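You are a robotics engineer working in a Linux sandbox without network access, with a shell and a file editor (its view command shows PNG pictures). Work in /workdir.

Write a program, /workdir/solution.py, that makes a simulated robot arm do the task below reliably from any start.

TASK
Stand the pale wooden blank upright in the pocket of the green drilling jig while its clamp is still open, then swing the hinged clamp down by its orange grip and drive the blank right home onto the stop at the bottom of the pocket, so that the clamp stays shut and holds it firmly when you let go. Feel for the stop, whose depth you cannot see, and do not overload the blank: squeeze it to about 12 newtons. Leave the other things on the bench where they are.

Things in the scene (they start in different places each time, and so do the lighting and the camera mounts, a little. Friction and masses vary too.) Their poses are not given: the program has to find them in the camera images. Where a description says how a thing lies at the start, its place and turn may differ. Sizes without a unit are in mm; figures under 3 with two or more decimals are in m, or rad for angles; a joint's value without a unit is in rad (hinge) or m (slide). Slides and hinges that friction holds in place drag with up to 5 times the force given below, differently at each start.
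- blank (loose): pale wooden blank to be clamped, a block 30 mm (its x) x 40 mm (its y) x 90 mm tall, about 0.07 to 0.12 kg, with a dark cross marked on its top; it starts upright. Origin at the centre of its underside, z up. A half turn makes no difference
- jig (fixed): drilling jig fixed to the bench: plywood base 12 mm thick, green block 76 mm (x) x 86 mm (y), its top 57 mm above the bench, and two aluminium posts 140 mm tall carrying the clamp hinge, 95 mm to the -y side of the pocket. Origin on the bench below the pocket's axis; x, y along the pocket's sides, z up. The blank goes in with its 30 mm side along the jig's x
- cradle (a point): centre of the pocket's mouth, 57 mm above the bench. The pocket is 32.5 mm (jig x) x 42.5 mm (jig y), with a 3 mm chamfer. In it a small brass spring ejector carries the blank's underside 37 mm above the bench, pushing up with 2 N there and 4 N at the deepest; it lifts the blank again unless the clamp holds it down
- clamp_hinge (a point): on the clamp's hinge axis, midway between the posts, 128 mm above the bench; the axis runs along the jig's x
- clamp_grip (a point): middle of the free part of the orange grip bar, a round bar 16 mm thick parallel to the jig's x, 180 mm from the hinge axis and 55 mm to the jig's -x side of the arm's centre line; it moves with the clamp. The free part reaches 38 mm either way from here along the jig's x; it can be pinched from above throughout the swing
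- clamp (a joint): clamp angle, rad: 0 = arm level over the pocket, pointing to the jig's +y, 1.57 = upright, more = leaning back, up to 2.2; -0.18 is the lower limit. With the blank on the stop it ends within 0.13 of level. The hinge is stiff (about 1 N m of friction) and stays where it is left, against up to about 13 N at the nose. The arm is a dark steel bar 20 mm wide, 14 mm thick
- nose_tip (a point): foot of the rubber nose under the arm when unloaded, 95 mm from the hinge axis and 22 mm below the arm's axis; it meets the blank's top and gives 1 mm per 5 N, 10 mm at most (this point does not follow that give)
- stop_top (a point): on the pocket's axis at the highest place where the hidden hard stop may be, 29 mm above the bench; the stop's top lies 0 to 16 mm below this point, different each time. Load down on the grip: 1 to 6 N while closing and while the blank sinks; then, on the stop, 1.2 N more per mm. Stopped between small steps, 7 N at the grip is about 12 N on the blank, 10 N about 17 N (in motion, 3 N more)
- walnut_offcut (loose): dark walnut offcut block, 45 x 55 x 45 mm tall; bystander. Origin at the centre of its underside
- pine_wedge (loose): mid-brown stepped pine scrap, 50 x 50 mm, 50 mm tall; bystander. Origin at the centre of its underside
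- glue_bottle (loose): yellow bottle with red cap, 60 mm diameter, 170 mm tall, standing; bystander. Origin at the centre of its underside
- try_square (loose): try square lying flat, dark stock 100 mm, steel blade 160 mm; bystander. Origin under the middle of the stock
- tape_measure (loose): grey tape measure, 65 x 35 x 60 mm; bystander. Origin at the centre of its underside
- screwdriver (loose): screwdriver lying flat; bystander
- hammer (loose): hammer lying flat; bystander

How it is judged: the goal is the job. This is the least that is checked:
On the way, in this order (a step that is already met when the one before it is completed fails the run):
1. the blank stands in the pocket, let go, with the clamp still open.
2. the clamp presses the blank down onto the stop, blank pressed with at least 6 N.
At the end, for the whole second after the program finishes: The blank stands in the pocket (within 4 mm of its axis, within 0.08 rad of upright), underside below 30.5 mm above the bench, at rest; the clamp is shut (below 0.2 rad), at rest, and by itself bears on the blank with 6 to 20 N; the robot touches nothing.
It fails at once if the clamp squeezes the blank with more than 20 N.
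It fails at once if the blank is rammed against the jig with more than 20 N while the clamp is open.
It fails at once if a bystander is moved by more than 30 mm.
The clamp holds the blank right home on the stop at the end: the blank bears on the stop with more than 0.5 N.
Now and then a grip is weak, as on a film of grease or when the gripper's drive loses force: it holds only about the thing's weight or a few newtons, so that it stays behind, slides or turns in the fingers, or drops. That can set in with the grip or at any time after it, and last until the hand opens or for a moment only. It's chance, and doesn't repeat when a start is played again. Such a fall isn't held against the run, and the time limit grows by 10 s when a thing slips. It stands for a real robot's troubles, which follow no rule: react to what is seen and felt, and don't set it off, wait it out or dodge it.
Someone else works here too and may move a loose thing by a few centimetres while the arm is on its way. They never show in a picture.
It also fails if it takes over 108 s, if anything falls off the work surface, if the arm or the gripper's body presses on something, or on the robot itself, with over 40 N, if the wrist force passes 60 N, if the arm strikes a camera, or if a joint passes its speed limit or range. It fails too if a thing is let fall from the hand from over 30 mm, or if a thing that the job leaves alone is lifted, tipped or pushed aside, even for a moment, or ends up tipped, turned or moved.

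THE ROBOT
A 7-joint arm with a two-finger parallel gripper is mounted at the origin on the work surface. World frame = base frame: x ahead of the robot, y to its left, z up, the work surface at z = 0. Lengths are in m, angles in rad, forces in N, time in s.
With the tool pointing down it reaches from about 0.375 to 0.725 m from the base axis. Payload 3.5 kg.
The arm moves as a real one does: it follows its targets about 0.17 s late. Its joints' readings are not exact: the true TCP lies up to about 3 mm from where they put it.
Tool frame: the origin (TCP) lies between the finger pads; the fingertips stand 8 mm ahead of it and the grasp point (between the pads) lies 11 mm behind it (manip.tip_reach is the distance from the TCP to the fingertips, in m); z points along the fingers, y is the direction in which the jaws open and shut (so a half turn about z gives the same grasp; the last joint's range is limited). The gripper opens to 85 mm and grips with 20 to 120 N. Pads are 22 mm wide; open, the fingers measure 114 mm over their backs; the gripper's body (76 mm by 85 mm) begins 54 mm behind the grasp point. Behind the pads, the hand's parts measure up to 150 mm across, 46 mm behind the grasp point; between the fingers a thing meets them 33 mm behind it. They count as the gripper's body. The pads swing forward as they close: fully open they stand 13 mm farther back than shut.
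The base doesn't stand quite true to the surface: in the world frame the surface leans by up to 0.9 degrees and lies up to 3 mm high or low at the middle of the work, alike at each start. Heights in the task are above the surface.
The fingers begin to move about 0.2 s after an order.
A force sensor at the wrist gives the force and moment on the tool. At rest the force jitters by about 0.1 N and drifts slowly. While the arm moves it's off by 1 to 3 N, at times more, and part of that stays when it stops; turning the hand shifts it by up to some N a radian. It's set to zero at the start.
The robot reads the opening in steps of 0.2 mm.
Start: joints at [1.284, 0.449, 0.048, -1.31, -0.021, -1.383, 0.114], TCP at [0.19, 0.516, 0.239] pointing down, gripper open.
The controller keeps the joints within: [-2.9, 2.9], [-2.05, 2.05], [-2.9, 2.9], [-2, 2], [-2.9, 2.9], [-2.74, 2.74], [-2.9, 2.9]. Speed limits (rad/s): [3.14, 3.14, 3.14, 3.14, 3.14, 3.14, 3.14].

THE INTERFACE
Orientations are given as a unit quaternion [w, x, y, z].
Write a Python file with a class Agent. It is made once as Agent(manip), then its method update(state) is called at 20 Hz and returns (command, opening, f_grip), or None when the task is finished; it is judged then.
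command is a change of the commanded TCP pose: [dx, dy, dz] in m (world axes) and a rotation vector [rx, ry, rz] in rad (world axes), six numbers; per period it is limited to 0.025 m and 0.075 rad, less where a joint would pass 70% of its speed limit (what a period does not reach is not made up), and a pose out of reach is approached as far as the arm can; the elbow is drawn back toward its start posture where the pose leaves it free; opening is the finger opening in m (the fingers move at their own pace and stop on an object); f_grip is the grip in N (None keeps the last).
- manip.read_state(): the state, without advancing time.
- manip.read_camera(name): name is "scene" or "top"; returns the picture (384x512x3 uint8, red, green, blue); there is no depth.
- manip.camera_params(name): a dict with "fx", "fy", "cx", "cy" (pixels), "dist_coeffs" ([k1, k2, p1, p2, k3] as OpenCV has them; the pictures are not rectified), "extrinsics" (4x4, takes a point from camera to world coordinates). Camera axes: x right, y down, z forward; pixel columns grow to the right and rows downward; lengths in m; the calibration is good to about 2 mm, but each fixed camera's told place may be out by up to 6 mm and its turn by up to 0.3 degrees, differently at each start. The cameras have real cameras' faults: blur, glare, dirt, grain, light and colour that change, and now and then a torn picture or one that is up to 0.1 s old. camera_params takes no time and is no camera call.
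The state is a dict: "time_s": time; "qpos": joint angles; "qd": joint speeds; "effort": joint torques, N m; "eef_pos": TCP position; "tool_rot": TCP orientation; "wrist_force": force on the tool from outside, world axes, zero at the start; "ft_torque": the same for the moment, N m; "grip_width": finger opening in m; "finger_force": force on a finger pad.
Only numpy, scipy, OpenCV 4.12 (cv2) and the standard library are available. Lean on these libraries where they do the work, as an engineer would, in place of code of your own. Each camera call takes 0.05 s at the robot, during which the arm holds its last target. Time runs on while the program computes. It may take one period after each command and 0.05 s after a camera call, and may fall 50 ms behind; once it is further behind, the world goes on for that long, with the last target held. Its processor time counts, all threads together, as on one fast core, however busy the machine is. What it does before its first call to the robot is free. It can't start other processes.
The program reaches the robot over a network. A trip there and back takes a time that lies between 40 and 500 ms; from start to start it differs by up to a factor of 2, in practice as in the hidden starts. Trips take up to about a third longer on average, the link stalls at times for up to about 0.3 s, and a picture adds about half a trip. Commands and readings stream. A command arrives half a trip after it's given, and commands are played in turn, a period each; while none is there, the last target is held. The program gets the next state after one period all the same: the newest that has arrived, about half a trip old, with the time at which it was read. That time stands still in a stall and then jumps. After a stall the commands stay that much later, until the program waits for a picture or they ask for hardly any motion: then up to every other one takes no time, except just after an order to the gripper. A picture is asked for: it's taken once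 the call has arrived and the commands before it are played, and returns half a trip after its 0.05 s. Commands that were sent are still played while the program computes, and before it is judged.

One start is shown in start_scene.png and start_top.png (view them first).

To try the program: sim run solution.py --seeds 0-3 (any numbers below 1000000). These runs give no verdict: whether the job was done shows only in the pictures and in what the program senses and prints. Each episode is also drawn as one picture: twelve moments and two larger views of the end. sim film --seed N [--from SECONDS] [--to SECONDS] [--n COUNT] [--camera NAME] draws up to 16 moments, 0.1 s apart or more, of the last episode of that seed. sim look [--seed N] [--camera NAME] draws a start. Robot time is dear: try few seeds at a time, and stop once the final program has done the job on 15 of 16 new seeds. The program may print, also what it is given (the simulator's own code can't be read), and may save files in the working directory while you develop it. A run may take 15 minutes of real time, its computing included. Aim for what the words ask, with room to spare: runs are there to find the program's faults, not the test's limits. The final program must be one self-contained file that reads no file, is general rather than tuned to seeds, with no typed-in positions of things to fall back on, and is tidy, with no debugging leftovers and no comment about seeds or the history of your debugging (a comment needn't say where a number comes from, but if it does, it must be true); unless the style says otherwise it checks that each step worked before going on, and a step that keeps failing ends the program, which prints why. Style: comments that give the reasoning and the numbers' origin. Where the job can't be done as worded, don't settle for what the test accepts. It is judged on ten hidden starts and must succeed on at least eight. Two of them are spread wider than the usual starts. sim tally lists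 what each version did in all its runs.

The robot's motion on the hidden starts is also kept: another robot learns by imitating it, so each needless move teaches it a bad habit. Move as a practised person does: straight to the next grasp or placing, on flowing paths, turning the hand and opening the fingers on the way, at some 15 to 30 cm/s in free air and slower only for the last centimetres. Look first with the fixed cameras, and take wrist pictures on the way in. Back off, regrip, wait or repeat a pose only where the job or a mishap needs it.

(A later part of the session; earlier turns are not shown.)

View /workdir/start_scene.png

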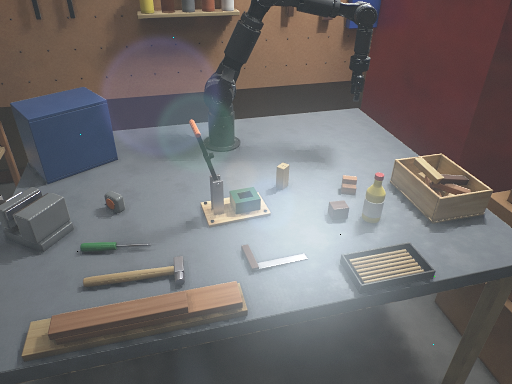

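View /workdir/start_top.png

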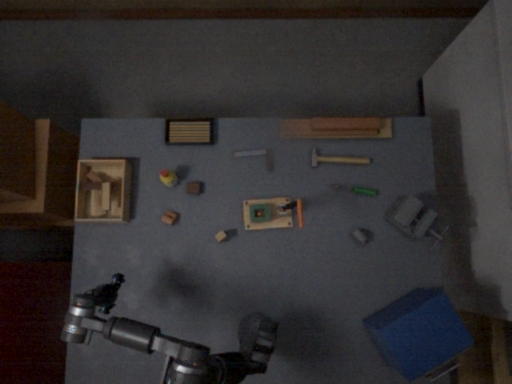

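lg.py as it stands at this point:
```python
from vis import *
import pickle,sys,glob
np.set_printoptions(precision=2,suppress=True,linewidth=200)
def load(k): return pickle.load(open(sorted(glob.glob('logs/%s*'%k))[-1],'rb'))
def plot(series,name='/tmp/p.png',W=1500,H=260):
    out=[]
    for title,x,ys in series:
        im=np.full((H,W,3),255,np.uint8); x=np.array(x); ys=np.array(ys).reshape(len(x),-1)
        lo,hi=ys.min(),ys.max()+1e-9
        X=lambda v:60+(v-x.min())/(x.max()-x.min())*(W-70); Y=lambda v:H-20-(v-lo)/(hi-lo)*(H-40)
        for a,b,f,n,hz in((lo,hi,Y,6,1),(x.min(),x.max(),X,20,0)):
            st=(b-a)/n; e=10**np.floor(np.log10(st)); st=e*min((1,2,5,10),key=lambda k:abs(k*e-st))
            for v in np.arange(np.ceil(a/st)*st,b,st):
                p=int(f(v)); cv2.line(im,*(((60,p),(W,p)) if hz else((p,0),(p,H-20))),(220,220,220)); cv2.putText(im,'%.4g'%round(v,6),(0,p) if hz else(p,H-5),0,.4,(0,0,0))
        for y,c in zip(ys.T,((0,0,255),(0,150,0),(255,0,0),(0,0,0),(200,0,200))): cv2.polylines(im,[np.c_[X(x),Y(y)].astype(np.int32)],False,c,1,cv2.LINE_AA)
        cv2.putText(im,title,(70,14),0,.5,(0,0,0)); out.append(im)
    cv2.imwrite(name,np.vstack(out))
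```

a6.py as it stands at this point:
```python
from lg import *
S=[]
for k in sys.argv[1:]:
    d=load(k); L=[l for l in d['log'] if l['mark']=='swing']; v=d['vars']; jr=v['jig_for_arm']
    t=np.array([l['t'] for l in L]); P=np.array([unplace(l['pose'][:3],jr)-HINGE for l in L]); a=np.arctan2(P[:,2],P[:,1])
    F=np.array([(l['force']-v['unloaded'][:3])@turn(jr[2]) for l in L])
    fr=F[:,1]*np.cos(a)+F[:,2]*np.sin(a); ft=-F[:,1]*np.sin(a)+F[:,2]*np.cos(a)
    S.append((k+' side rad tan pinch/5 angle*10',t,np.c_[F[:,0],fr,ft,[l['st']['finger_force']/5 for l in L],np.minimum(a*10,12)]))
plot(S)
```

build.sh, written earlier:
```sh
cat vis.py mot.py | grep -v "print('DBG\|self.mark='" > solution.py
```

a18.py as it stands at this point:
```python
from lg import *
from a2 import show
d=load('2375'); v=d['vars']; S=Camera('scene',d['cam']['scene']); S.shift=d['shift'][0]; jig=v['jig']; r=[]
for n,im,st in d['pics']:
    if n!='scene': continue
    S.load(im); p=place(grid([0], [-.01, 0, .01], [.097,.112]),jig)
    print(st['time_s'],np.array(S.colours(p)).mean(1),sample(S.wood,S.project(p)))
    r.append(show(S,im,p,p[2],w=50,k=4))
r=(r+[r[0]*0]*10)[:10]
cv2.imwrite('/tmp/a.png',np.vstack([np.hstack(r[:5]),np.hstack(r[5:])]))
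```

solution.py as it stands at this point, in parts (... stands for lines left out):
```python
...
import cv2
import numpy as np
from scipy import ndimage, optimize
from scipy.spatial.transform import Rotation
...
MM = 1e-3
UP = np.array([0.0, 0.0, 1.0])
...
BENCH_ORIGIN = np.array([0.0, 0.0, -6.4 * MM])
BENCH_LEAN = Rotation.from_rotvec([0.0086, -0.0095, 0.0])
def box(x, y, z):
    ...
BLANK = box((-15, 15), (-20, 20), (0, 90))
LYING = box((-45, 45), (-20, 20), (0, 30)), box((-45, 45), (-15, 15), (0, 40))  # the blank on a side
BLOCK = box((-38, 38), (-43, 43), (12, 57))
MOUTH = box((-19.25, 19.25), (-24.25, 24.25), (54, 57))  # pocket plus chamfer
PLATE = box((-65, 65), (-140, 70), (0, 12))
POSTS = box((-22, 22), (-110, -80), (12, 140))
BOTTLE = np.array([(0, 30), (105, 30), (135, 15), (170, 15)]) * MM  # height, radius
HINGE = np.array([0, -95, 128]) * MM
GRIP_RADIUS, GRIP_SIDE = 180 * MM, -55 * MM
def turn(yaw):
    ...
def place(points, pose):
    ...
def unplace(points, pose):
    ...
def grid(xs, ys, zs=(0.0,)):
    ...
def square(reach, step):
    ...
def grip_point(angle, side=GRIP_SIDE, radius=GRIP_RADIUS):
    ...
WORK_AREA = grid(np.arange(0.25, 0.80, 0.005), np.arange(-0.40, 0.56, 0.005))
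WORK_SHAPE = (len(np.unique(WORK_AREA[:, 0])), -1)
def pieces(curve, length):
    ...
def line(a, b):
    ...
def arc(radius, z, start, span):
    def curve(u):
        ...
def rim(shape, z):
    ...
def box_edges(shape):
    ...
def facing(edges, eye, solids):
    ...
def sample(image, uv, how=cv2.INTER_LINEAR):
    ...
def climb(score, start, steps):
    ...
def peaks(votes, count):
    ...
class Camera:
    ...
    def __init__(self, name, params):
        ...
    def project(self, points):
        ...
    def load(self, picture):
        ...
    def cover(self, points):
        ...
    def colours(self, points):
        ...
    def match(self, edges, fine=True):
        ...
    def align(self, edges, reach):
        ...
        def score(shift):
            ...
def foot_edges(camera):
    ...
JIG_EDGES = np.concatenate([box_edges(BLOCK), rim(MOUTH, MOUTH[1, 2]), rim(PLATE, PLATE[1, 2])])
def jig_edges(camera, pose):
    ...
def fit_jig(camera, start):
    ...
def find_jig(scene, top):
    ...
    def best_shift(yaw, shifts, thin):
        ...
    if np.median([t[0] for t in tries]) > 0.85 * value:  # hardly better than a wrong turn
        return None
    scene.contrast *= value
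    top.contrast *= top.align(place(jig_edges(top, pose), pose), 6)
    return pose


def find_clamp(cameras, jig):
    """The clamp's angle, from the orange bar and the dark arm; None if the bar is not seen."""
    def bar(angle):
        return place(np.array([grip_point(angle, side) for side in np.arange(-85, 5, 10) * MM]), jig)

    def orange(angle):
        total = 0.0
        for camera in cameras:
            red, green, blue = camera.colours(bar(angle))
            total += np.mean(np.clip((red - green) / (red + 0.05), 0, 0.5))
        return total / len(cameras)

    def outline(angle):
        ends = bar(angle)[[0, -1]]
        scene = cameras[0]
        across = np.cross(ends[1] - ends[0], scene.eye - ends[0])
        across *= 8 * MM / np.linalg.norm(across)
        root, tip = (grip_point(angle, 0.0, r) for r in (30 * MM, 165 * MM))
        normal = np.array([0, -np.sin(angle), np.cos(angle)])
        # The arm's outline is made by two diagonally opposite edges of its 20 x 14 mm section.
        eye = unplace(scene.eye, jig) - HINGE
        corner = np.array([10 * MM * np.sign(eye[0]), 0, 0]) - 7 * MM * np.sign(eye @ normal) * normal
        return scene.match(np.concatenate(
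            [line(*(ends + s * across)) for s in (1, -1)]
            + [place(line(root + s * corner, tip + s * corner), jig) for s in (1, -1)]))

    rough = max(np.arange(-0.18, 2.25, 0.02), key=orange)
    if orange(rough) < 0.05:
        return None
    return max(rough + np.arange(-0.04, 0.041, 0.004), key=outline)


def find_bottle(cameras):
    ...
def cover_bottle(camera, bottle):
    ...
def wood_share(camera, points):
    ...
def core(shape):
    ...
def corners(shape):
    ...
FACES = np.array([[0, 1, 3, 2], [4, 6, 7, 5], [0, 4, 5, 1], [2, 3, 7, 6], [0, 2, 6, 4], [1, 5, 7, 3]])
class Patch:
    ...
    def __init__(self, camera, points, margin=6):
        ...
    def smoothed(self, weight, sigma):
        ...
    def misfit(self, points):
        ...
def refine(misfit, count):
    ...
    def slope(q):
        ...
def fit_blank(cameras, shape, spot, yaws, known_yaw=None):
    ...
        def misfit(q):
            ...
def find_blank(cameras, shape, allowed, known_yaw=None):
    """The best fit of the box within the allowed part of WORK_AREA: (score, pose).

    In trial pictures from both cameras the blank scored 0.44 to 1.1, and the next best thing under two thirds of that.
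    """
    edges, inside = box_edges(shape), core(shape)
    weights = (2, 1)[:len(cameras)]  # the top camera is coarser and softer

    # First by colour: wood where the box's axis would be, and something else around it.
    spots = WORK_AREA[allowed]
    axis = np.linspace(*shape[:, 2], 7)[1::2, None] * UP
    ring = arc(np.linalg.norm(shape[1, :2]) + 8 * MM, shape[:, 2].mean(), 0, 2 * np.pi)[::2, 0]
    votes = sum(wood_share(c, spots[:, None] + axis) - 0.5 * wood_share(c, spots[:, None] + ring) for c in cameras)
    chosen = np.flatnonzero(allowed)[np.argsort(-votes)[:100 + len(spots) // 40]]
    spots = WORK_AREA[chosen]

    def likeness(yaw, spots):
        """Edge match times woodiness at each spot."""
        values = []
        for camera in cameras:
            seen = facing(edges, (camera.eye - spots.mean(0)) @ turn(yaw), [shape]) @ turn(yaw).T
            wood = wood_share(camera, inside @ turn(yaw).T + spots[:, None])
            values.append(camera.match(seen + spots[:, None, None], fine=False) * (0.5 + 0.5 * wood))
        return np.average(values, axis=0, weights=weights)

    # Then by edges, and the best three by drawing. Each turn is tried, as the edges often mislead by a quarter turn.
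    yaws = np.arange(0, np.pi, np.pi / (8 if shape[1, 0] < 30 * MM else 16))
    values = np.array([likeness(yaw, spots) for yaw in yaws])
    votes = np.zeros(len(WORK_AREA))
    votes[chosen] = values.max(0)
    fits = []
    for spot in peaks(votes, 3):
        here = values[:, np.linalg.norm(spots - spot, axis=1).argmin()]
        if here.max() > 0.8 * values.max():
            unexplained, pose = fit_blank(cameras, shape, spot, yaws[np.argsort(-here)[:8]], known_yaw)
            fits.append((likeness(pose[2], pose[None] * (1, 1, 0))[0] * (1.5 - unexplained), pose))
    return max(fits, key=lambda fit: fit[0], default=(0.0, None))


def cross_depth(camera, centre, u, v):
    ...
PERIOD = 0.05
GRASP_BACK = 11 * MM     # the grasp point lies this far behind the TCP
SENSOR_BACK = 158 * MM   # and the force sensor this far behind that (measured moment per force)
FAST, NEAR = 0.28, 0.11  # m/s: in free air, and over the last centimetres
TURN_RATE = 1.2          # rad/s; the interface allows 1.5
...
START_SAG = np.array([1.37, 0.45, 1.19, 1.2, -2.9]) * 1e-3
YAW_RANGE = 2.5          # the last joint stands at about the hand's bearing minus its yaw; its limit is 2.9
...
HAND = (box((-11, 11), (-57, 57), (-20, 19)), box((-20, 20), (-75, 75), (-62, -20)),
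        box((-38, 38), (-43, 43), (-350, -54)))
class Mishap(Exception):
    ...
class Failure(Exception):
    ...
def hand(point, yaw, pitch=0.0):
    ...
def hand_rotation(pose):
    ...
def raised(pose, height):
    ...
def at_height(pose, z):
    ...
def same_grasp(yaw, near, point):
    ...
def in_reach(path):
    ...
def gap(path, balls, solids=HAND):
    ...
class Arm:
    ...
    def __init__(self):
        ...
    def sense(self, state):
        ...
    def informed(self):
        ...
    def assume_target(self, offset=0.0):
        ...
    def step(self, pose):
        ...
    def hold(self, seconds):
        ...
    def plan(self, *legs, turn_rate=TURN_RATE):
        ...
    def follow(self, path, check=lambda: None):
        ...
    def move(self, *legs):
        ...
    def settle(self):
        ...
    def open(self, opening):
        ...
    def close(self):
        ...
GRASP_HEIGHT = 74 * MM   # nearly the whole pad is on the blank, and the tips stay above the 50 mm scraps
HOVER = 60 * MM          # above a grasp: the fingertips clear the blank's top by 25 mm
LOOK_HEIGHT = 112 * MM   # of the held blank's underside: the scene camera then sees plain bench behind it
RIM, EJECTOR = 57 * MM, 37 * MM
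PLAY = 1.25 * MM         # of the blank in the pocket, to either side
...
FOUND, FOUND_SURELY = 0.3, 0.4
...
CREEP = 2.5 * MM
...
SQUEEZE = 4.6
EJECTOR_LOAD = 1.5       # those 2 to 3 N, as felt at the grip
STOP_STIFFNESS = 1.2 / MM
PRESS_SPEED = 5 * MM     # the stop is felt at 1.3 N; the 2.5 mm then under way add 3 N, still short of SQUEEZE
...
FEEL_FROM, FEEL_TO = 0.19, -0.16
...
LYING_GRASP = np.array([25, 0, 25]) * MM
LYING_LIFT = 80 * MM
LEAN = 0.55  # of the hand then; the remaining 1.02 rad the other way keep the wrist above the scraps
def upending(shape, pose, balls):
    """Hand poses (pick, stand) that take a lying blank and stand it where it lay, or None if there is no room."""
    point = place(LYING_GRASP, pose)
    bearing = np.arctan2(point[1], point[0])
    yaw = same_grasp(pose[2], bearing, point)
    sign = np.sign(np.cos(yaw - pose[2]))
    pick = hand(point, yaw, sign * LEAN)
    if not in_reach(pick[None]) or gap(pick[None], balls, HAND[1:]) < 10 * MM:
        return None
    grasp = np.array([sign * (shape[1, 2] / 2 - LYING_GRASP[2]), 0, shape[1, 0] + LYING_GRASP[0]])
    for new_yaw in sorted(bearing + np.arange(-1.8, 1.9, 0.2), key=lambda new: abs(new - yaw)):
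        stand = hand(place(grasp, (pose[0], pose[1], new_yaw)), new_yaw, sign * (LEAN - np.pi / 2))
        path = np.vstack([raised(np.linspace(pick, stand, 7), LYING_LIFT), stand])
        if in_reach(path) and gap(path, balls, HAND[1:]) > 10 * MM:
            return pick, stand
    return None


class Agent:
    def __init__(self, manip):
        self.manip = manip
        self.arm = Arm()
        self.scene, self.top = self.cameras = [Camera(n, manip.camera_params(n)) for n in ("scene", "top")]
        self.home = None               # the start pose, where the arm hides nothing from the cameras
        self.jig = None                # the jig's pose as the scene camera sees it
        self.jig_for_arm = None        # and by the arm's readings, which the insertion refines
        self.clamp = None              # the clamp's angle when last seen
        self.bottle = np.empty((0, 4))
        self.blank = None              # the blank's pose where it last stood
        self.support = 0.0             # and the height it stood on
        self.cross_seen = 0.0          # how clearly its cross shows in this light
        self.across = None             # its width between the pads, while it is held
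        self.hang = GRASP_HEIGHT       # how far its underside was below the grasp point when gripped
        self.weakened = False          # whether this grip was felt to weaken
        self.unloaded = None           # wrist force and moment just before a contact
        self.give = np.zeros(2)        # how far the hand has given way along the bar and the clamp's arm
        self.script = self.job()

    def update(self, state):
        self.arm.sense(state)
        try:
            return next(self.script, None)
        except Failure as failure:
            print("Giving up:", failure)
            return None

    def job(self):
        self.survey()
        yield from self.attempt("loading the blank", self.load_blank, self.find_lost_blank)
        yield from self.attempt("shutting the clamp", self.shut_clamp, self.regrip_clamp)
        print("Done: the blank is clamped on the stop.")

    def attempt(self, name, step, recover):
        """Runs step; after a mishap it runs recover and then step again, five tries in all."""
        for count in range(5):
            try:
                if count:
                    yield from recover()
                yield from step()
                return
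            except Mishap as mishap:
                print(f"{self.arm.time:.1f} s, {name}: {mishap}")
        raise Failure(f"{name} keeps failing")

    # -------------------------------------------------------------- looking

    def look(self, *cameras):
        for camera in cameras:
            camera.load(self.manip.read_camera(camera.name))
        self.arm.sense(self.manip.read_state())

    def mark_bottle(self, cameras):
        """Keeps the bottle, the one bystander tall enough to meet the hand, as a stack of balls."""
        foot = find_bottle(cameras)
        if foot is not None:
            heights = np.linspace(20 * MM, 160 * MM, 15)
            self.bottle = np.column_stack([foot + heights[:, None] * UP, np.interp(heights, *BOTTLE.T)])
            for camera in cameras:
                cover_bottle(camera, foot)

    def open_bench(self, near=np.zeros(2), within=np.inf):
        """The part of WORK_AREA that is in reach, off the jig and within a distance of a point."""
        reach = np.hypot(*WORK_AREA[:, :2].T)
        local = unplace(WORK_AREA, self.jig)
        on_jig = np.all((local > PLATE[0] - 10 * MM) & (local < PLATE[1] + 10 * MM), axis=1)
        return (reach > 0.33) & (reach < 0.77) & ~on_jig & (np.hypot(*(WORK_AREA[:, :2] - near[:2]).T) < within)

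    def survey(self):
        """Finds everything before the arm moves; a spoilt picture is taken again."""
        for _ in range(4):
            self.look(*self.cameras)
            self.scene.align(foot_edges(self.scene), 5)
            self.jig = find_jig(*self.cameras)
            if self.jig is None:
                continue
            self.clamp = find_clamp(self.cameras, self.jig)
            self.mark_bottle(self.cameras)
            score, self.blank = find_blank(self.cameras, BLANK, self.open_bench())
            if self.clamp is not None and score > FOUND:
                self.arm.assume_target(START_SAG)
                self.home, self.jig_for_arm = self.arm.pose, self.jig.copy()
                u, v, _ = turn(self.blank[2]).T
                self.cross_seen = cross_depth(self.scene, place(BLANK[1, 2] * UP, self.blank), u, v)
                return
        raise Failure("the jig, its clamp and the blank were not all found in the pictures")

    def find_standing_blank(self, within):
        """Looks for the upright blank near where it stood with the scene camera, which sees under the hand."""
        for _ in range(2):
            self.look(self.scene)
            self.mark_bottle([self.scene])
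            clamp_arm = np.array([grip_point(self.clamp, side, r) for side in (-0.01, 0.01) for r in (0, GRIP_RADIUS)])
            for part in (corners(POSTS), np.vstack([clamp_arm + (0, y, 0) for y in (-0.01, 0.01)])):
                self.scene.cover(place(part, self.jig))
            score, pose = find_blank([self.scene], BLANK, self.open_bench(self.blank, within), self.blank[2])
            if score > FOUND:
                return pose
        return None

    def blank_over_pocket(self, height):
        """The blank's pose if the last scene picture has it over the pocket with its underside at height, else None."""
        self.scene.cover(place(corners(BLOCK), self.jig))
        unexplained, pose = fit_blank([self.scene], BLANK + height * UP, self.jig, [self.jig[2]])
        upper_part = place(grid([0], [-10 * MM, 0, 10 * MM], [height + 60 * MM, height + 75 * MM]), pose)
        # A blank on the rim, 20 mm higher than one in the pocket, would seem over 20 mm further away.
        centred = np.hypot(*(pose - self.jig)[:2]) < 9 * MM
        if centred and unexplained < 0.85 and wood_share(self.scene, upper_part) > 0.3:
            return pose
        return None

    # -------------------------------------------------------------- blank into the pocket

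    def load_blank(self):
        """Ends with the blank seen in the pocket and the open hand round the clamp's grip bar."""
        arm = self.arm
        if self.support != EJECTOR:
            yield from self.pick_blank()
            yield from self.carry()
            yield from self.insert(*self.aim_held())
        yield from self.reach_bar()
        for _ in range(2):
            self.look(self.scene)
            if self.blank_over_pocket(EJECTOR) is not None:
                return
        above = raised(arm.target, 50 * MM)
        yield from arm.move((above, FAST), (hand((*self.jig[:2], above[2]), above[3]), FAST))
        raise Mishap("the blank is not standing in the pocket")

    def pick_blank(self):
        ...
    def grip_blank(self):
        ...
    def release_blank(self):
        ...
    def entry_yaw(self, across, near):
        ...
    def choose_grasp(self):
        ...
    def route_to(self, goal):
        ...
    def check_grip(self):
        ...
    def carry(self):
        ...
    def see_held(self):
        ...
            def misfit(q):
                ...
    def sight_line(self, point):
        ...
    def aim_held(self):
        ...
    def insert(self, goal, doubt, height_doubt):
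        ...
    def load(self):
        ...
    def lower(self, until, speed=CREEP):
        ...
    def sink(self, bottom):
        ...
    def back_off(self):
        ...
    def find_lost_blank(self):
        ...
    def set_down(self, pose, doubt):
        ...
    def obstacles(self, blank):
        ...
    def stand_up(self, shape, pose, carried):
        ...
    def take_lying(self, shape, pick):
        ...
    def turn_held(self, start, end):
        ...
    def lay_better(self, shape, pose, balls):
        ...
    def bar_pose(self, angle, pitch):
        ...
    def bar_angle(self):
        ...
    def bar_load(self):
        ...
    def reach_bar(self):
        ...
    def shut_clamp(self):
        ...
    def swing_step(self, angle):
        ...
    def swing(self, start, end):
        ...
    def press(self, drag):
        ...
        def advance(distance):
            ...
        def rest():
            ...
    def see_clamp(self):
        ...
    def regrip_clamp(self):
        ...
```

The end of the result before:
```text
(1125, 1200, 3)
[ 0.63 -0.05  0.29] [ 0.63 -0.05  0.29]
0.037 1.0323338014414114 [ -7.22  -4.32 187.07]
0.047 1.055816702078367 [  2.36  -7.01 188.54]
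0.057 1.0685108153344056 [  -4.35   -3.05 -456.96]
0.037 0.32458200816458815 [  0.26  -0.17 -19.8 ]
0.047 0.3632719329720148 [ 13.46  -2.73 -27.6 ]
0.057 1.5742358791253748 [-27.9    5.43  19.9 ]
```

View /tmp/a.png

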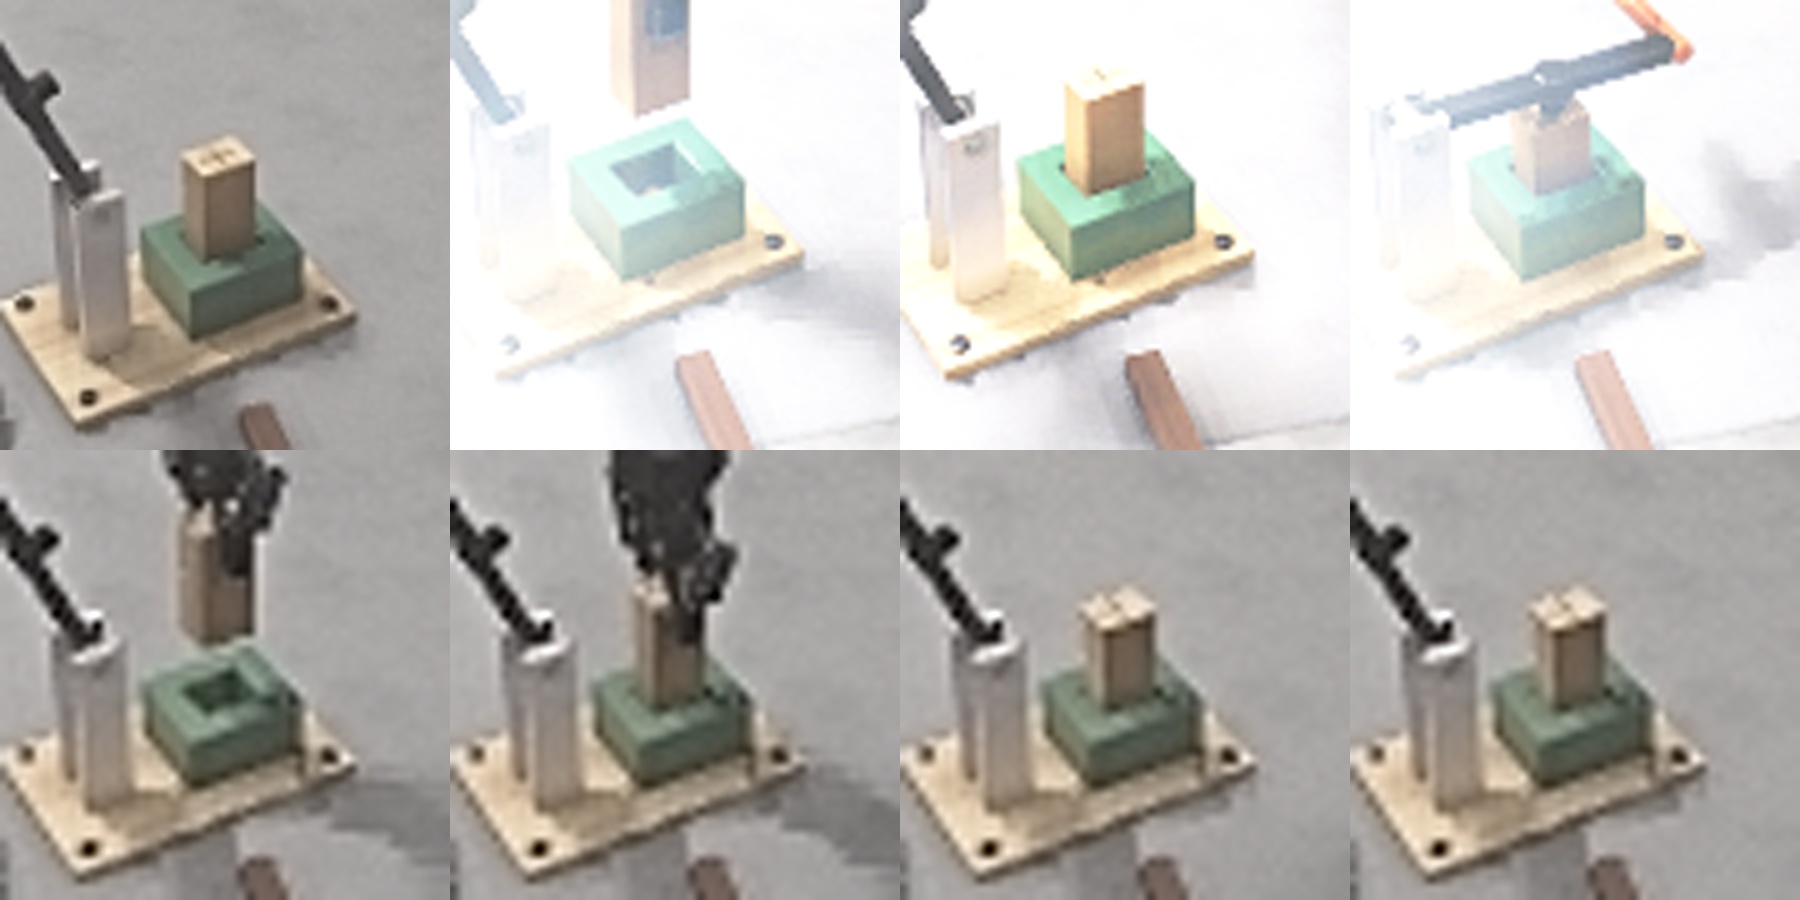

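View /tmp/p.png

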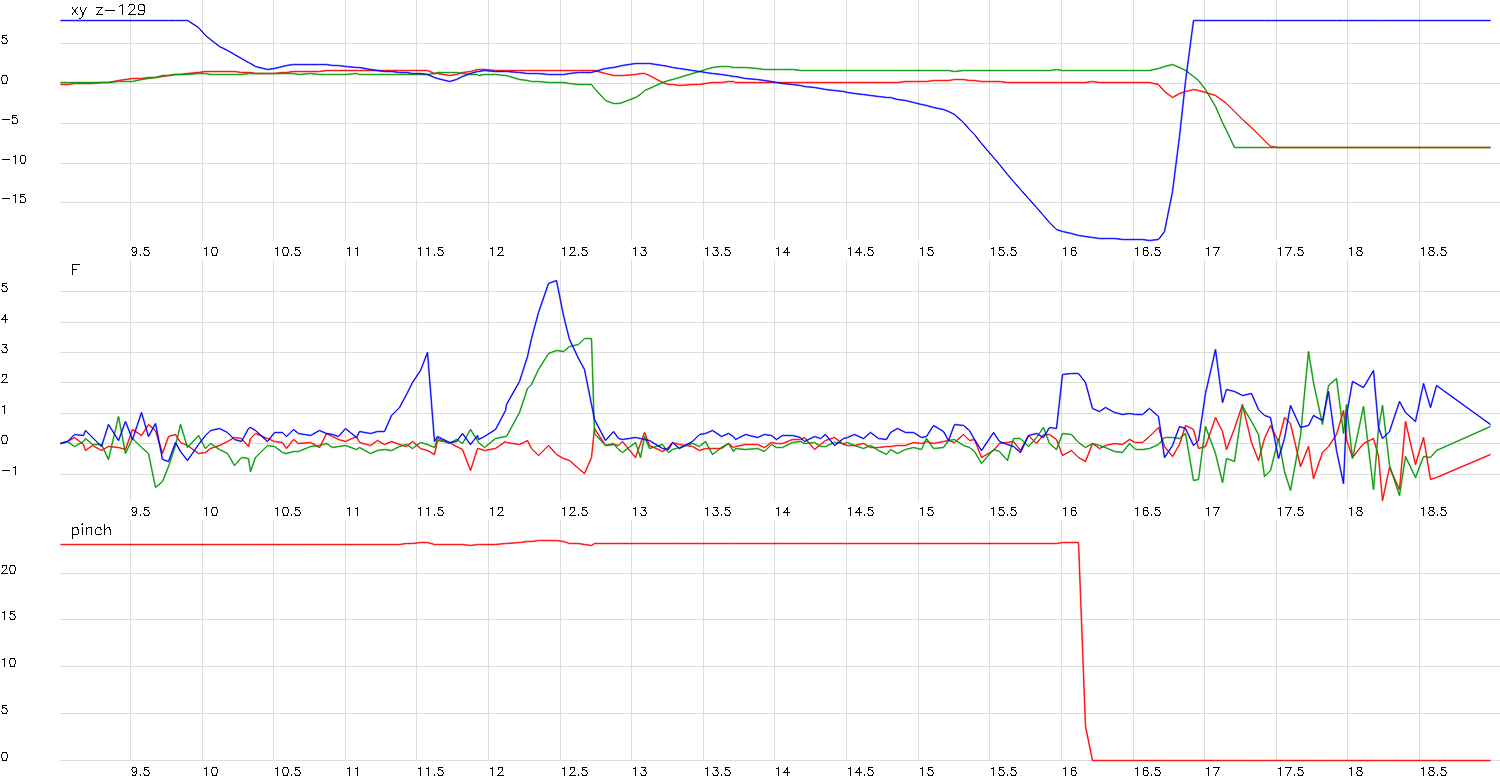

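```bash
cd /workdir; cat > a19.py <<'E'
from lg import *
import os
def pocket_looks_empty(camera, jig):
    toward = (camera.eye - (*jig[:2], 0)) * (1, 1, 0)
    toward /= np.linalg.norm(toward)
    points = place(BLOCK[1, 2] * UP, jig) + np.array([32, -16, -24, -32])[:, None] * MM * toward
    red, green, _ = camera.colours(points)
    g = green - red
    return g[0], g[1:].mean()
for f in sorted(glob.glob('logs/*.pk'),key=os.path.getmtime)[-42:]:
    d=pickle.load(open(f,'rb')); v=d['vars']
    if 'jig' not in v: continue
    S=Camera('scene',d['cam']['scene']); S.shift=d['shift'][0]; o=[]
    P=[im for n,im,st in d['pics'] if n=='scene']
    for im in (P[0],P[1],P[-2],P[-1]):
        S.load(im); a,b=pocket_looks_empty(S,v['jig']); o.append('%.2f %5.2f |'%(a,b/a))
    print(f[5:-3],*o)
E
python a19.py; python a6.py 15104 2376
```

View /tmp/p.png

```text
16454_152982 0.27  0.70 | 0.30  0.81 | 0.17  0.89 | 0.18  1.03 |
20132_152666 0.22  0.90 | 0.22  0.92 | 0.15  1.03 | 0.16  0.98 |
20129_152336 0.23  0.73 | 0.17  1.00 | 0.17  0.91 | 0.18  1.01 |
20131_152509 0.09  1.02 | 0.09  1.08 | 0.08  1.06 | 0.10  0.86 |
20130_153958 0.19  0.91 | 0.19  0.92 | 0.18  0.93 | 0.18  0.93 |
24958_155440 0.17  1.05 | 0.24  0.72 | 0.19  0.84 | 0.20  0.79 |
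24960_155320 0.30  0.89 | 0.29  0.91 | 0.27 -0.88 | 0.28 -0.88 |
24962_155502 0.24  0.90 | 0.24  0.90 | 0.23 -0.64 | 0.18 -0.83 |
24963_152242 0.06  1.44 | 0.08  1.07 | 0.11 -1.44 | 0.09 -1.54 |
26319_155089 0.24  0.80 | 0.24  0.83 | 0.23 -0.48 | 0.24 -0.50 |
26474_152637 0.28  0.86 | 0.27  0.89 | 0.25 -0.45 | 0.24 -0.39 |
26683_151687 0.25  0.83 | 0.25  0.85 | 0.24 -0.77 | 0.22 -0.73 |
26814_154374 0.07  1.56 | 0.07  1.54 | 0.08 -1.84 | 0.08 -1.97 |
32713_152637 0.28  0.86 | 0.27  0.85 | 0.24 -0.45 | 0.25 -0.77 |
32712_155440 0.17  1.05 | 0.19  1.00 | 0.10 -1.02 | 0.05 -3.72 |
32710_155320 0.30  0.89 | 0.29  0.91 | 0.27 -0.93 | 0.28 -0.89 |
1373_153711 0.29  0.93 | 0.29  0.91 | 0.26 -0.76 | 0.26 -0.68 |
1376_153986 0.19  0.89 | 0.20  0.84 | 0.15 -1.32 | 0.12 -1.50 |
1652_152020 0.14  1.01 | 0.13  1.03 | 0.15 -0.77 | 0.14 -0.67 |
2523_153524 0.30  0.85 | 0.29  0.87 | 0.25 -0.50 | 0.18 -0.69 |
32714_155702 0.24  0.81 | 0.25  0.85 | 0.21 -0.75 | 0.20 -0.79 |
8629_153524 0.30  0.85 | 0.29  0.87 | 0.24 -0.59 | 0.18 -0.78 |
8626_155320 0.30  0.89 | 0.29  0.89 | 0.27 -0.93 | 0.28 -0.89 |
8625_152020 0.14  1.01 | 0.13  1.04 | 0.15 -0.78 | 0.15 -0.69 |
8621_155702 0.24  0.81 | 0.24  0.85 | 0.21 -0.75 | 0.20 -0.77 |
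9475_154302 0.31  0.94 | 0.31  0.94 | 0.27 -1.23 | 0.26 -1.17 |
12810_154279 0.23  0.92 | 0.26  0.93 | 0.21 -0.77 | 0.20 -0.72 |
12808_152650 0.15  1.10 | 0.13  1.12 | 0.12 -0.81 | 0.13 -0.80 |
12812_154201 0.26  0.93 | 0.26  0.94 | 0.24 -0.45 | 0.23 -0.49 |
16030_152650 0.15  1.09 | 0.14  1.07 | 0.12 -0.86 | 0.12 -1.04 |
16027_154201 0.26  0.93 | 0.26  0.92 | 0.24 -0.36 | 0.23 -0.43 |
16026_154279 0.24  0.92 | 0.26  0.93 | 0.21 -0.77 | 0.22 -0.76 |
18612_154279 0.23  0.92 | 0.26  0.93 | 0.19 -0.80 | 0.21 -0.75 |
19395_152509 0.09  1.02 | 0.08  1.11 | 0.11  0.81 | 0.14 -0.50 |
19394_153958 0.19  0.90 | 0.18  0.94 | 0.19  0.85 | 0.13 -0.67 |
31534_153225 0.16  1.04 | 0.20  0.76 | 0.08 -1.14 | 0.12 -1.02 |
31533_153140 0.17  0.97 | 0.16  1.00 | 0.14 -0.37 | 0.13 -0.48 |
1070_153140 0.17  0.97 | 0.17  1.01 | 0.17  0.97 | 0.17  1.01 |
1715_153140 0.17  0.97 | 0.17  1.01 | 0.17  0.97 | 0.17  1.01 |
2376_154302 0.31  0.94 | 0.31  0.93 | 0.27 -1.24 | 0.26 -1.17 |
2375_153140 0.17  0.97 | 0.17  0.99 | 0.14 -0.34 | 0.14 -0.45 |
15104_155183 0.12  1.06 | 0.11  1.09 | 0.23 -0.49 | 0.15 -0.21 |
```

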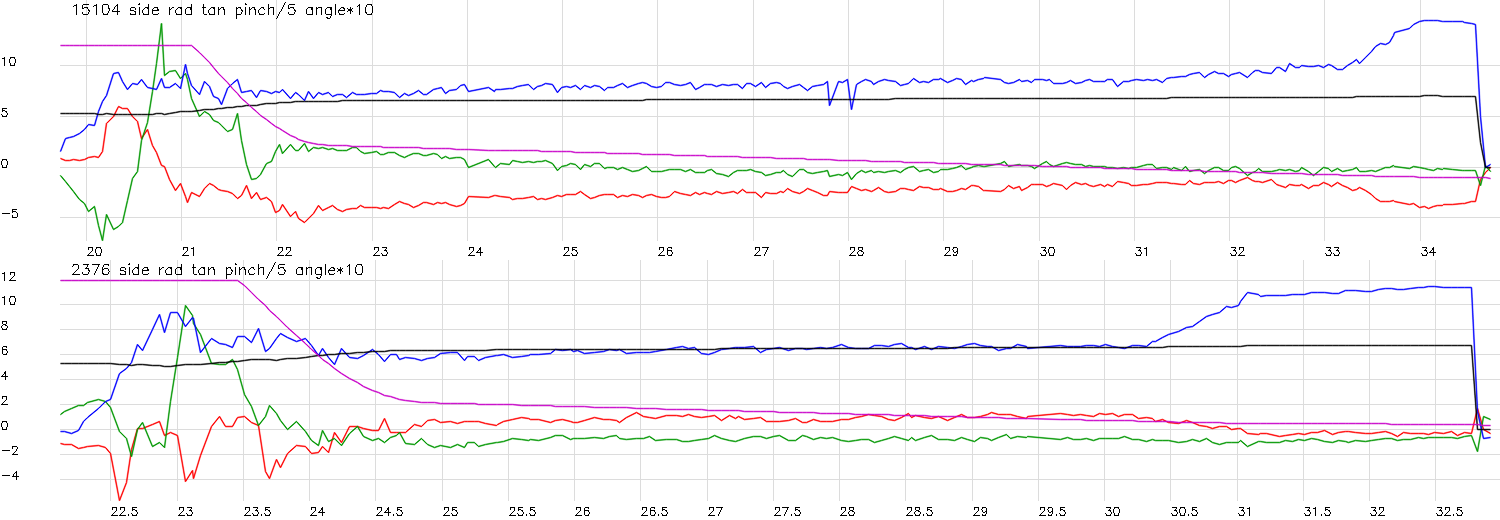

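```bash
cd /workdir; python - <<'E'
s=open('vis.py').read()
def rep(a,b):
    global s
    assert s.count(a)==1,a
    s=s.replace(a,b)
rep('''def find_clamp(cameras, jig):''','''def pocket_is_empty(camera, jig):
    """Whether the green beyond the pocket's middle shows, which a blank would hide.

    It is compared with the block's near side, so glare drops out. In trial pictures the ratio
    was 0.7 or more for an empty pocket, and below zero with the blank in it.
    """
    toward = (camera.eye - (*jig[:2], 0)) * (1, 1, 0)
    offsets = np.outer([32 * MM, -16 * MM, -24 * MM, -32 * MM], toward / np.linalg.norm(toward))
    red, green, _ = camera.colours(place(BLOCK[1, 2] * UP, jig) + offsets)
    near, *beyond = green - red
    return np.mean(beyond) > 0.3 * near


def find_clamp(cameras, jig):''')
rep('''    edges, inside = box_edges(shape), core(shape)
''','''    if not allowed.any():
        return 0.0, None
    edges, inside = box_edges(shape), core(shape)
''')
open('vis.py','w').write(s)
s=open('mot.py').read()
i=s.index("        self.scene.cover(place(corners(BLOCK), self.jig))"); j=s.index("    # -------------------------------------------------------------- blank into the pocket")
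s=s[:i]+'''        if pocket_is_empty(self.scene, self.jig):
            return None
        self.scene.cover(place(corners(BLOCK), self.jig))
        unexplained, pose = fit_blank([self.scene], BLANK + height * UP, self.jig, [self.jig[2]])
        print('DBG over pocket',unexplained,(pose-self.jig)*1e3)
        # A blank on the rim, 20 mm higher than one in the pocket, would seem over 20 mm further away.
        return pose if unexplained < 0.85 and np.hypot(*(pose - self.jig)[:2]) < 9 * MM else None

'''+s[j:]
rep('''            if self.blank_over_pocket(EJECTOR) is not None:
                return
''','''            if pocket_is_empty(self.scene, self.jig):
                continue
            # Glare can blot out the blank's top. It was felt going in, so only seeing it on the rim overrules that.
            if self.blank_over_pocket(EJECTOR) is not None or self.blank_over_pocket(RIM) is None:
                return
''')
open('mot.py','w').write(s)
E
sh build.sh; awk 'length>120{print FNR": "length}' solution.py; sim run solution.py --seeds 219,230-233 | grep -v "printed\|drawn"
```

```text
seed 219: ran (36.96 s, 0.67 s of it while the program computed)
  peaks (forces smoothed over 0.04 s; joint_speed as a share of its limit): {'wrist_N': 14.49, 'joint_speed': 0.49}; upsets: ['blank was moved 19 mm at 2.2 s']
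    Done: the blank is clamped on the stop.
seed 230: ran (28.26 s, 1.44 s of it while the program computed)
  peaks (forces smoothed over 0.04 s; joint_speed as a share of its limit): {'wrist_N': 13.94, 'joint_speed': 0.35}
    Done: the blank is clamped on the stop.
seed 231: ran (31.68 s, 0.87 s of it while the program computed)
  peaks (forces smoothed over 0.04 s; joint_speed as a share of its limit): {'wrist_N': 14.73, 'joint_speed': 0.34}; upsets: ['blank was moved 26 mm at 1.7 s']
    Done: the blank is clamped on the stop.
seed 232: ran (32.8 s, 1.04 s of it while the program computed)
  peaks (forces smoothed over 0.04 s; joint_speed as a share of its limit): {'wrist_N': 13.17, 'joint_speed': 0.34}
    Done: the blank is clamped on the stop.
seed 233: ran (35.35 s, 1.06 s of it while the program computed)
  peaks (forces smoothed over 0.04 s; joint_speed as a share of its limit): {'wrist_N': 14.16, 'joint_speed': 0.35}
    Done: the blank is clamped on the stop.
5 run
```

```bash
cd /workdir; sim run solution.py --seeds 234-239 | grep -v "printed\|drawn"
```

```text
seed 234: ran (29.67 s, 0.78 s of it while the program computed)
  peaks (forces smoothed over 0.04 s; joint_speed as a share of its limit): {'wrist_N': 15.09, 'joint_speed': 0.38}; upsets: ['blank was moved 15 mm at 2.3 s']
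    Done: the blank is clamped on the stop.
seed 235: ran (32.33 s, 0.87 s of it while the program computed)
  peaks (forces smoothed over 0.04 s; joint_speed as a share of its limit): {'wrist_N': 17.55, 'joint_speed': 0.4}; upsets: ['blank was moved 34 mm at 2.4 s']
    Done: the blank is clamped on the stop.
seed 236: ran (34.51 s, 0.88 s of it while the program computed)
  peaks (forces smoothed over 0.04 s; joint_speed as a share of its limit): {'wrist_N': 12.48, 'joint_speed': 0.5}
    Done: the blank is clamped on the stop.
seed 237: ran (38.12 s, 0.89 s of it while the program computed)
  peaks (forces smoothed over 0.04 s; joint_speed as a share of its limit): {'wrist_N': 15.22, 'joint_speed': 0.35}; upsets: ['blank was moved 26 mm at 3.3 s']
    Done: the blank is clamped on the stop.
seed 238: ran (32.26 s, 1.18 s of it while the program computed)
  peaks (forces smoothed over 0.04 s; joint_speed as a share of its limit): {'wrist_N': 14.39, 'joint_speed': 0.51}
    Done: the blank is clamped on the stop.
seed 239: ran (34.09 s, 1.46 s of it while the program computed)
  peaks (forces smoothed over 0.04 s; joint_speed as a share of its limit): {'wrist_N': 21.68, 'joint_speed': 0.34}; upsets: ['blank was moved 24 mm at 3.4 s']
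    Done: the blank is clamped on the stop.
6 run
```

```bash
cd /workdir; sim run solution.py --seeds 240-245 | grep -v "printed\|drawn"
python - <<'E'
import cv2,glob,os,numpy as np
T=[]
for s in range(230,246):
    f=cv2.imread(max(glob.glob(f'pics/film_*_{s}.png'),key=os.path.getmtime))[675:,600:]
    t=cv2.resize(f[140:340,190:470],None,fx=1.7,fy=1.7,interpolation=cv2.INTER_CUBIC); cv2.putText(t,str(s),(5,22),0,.7,(0,255,255),2); T.append(t)
cv2.imwrite('/tmp/a.png',np.vstack([np.hstack(T[i:i+4]) for i in range(0,16,4)]))
E
cat vis.py mot.py wrap.py > dev.py; sim run dev.py --seeds 239 | grep -v "gaps\|drawn"; python - <<'E'
from lg import *
import os
L=pickle.load(open(max(glob.glob('logs/*.pk'),key=os.path.getmtime),'rb'))['log']
for m in ('','swing'):
    l=max((l for l in L if l['mark']==m),key=lambda l:np.linalg.norm(l['force'])); print(repr(m),l['t'],l['force'],l['pose'])
E
```

View /tmp/a.png

```text
seed 240: ran (32.62 s, 0.83 s of it while the program computed)
  peaks (forces smoothed over 0.04 s; joint_speed as a share of its limit): {'wrist_N': 15.68, 'joint_speed': 0.43}
    Done: the blank is clamped on the stop.
seed 241: ran (35.65 s, 0.95 s of it while the program computed)
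  peaks (forces smoothed over 0.04 s; joint_speed as a share of its limit): {'wrist_N': 15.63, 'joint_speed': 0.51}
    Done: the blank is clamped on the stop.
seed 242: ran (33.31 s, 0.95 s of it while the program computed)
  peaks (forces smoothed over 0.04 s; joint_speed as a share of its limit): {'wrist_N': 17.85, 'joint_speed': 0.47}; upsets: ['blank was moved 24 mm at 2.9 s']
    Done: the blank is clamped on the stop.
seed 243: ran (33.17 s, 0.7 s of it while the program computed)
  peaks (forces smoothed over 0.04 s; joint_speed as a share of its limit): {'wrist_N': 16.68, 'joint_speed': 0.5}
    Done: the blank is clamped on the stop.
seed 244: ran (34.37 s, 0.76 s of it while the program computed)
  peaks (forces smoothed over 0.04 s; joint_speed as a share of its limit): {'wrist_N': 14.5, 'joint_speed': 0.42}
    Done: the blank is clamped on the stop.
seed 245: ran (35.98 s, 0.77 s of it while the program computed)
  peaks (forces smoothed over 0.04 s; joint_speed as a share of its limit): {'wrist_N': 14.0, 'joint_speed': 0.35}; upsets: ['blank was moved 32 mm at 2.9 s']
    Done: the blank is clamped on the stop.
6 run
seed 239: ran (34.1 s, 1.54 s of it while the program computed)
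  peaks (forces smoothed over 0.04 s; joint_speed as a share of its limit): {'wrist_N': 21.41, 'joint_speed': 0.34}; upsets: ['blank was moved 24 mm at 3.4 s']
  printed:
    log 31555_152192
    DBG relook [ -1.397 -24.041   0.   ]
    DBG held 0.82 [-1.677  0.799] 0.000 [-0.088  0.108 -0.199] False 0.029744
    DBG share [-1.298  0.199  0.58  -0.029]
    DBG pitch 0.0
    DBG over pocket 0.33934619953768697 [-1.207 -0.835 43.1  ]
    DBG drag 6.825135198727006
    DBG level 8.45 rise 5.81 squeezed 3.65 angle -0.044 t 31.1
    DBG end clamp 0.019999999999999886
    Done: the blank is clamped on the stop.
1 run
'' 6.8333 [-0.22 -0.07  6.01] [0.54 0.19 0.07 1.89 0.  ]
'swing' 20.2667 [ 0.15 -3.44 21.96] [ 0.4  -0.18  0.3  -0.06 -0.01]
```

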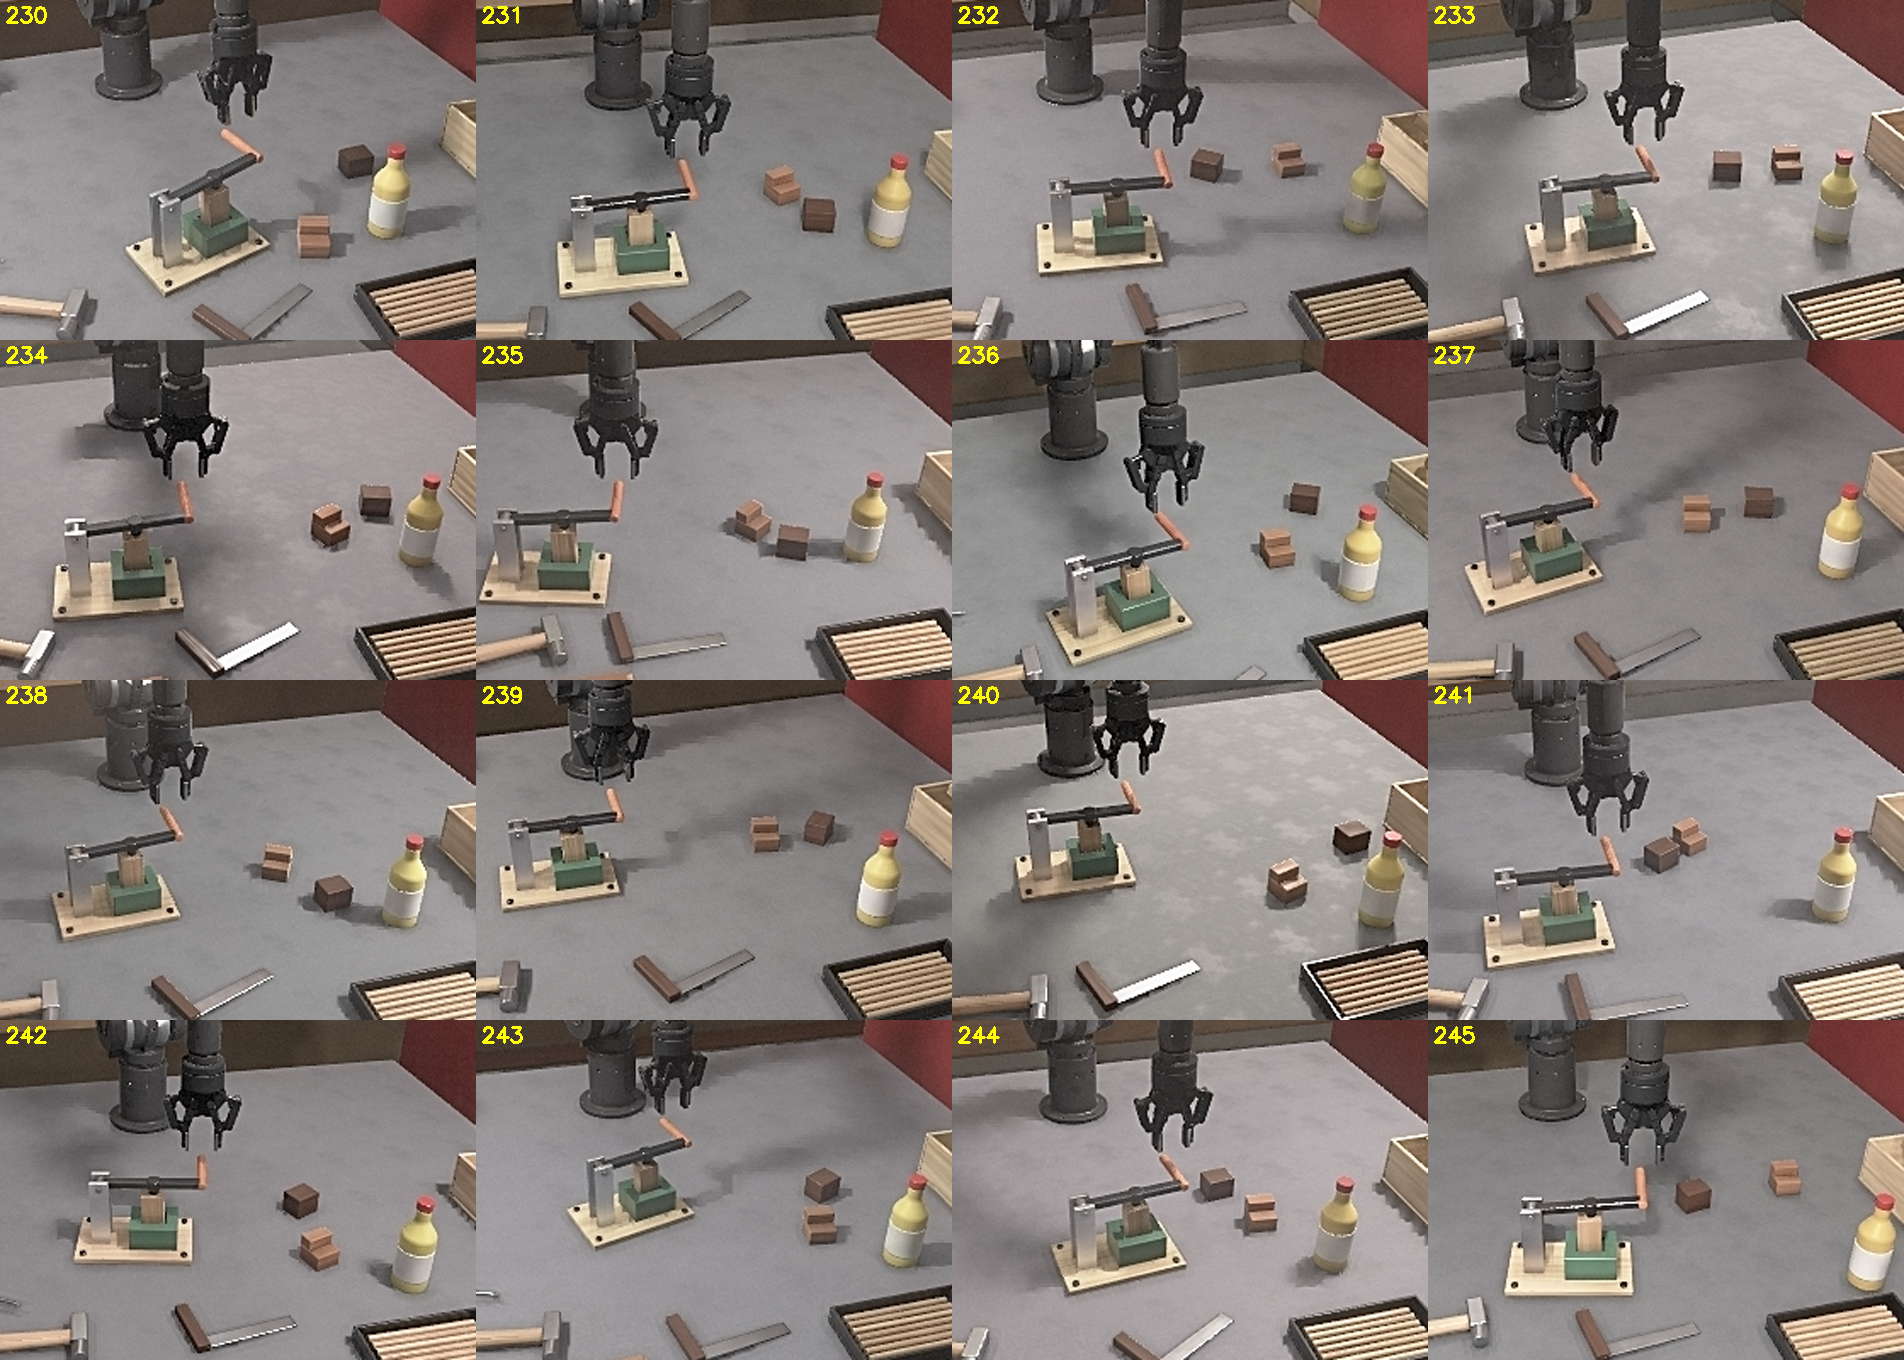

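```bash
cd /workdir; grep -n "DBG\|self.mark\b\|seed\|open(['\"]\|pickle\|print(" solution.py; grep -n "^import\|^from" solution.py; sim tally | tail -12
```

```text
719:            print("Giving up:", failure)
726:        print("Done: the blank is clamped on the stop.")
737:                print(f"{self.arm.time:.1f} s, {name}: {mishap}")
11:import cv2
12:import numpy as np
13:from scipy import ndimage, optimize
14:from scipy.spatial.transform import Rotation
version 12, dev.py: 3 runs, on seeds 1-3; peak wrist force 15 N, highest fall 0 mm, largest shift of a thing to be left alone 0 mm
version 13, dev.py: 1 runs, on seeds 2; peak wrist force 13 N, highest fall 0 mm, largest shift of a thing to be left alone 0 mm
version 14, dev.py: 2 runs, on seeds 4,6; peak wrist force 4 N, highest fall 67 mm, largest shift of a thing to be left alone 0 mm
version 15, solution.py: 10 runs, on seeds 200-209; peak wrist force 20 N, highest fall 0 mm, largest shift of a thing to be left alone 0 mm
version 16, dev.py: 2 runs, on seeds 206,209; peak wrist force 20 N, highest fall 0 mm, largest shift of a thing to be left alone 0 mm
version 17, dev.py: 1 runs, on seeds 209; peak wrist force 5 N, highest fall 0 mm, largest shift of a thing to be left alone 0 mm
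version 18, dev.py: 1 runs, on seeds 209; peak wrist force 4 N, highest fall 0 mm, largest shift of a thing to be left alone 0 mm
version 19, dev.py: 2 runs, on seeds 112,209; peak wrist force 16 N, highest fall 0 mm, largest shift of a thing to be left alone 0 mm
version 20, solution.py: 11 runs, on seeds 210-220; peak wrist force 19 N, highest fall 0 mm, largest shift of a thing to be left alone 0 mm
version 21, dev.py: 1 runs, on seeds 219; peak wrist force 14 N, highest fall 0 mm, largest shift of a thing to be left alone 0 mm
version 22, solution.py as it stands: 17 runs, on seeds 219,230-245; peak wrist force 22 N, highest fall 0 mm, largest shift of a thing to be left alone 0 mm
version 23, dev.py: 1 runs, on seeds 239; peak wrist force 21 N, highest fall 0 mm, largest shift of a thing to be left alone 0 mm
```

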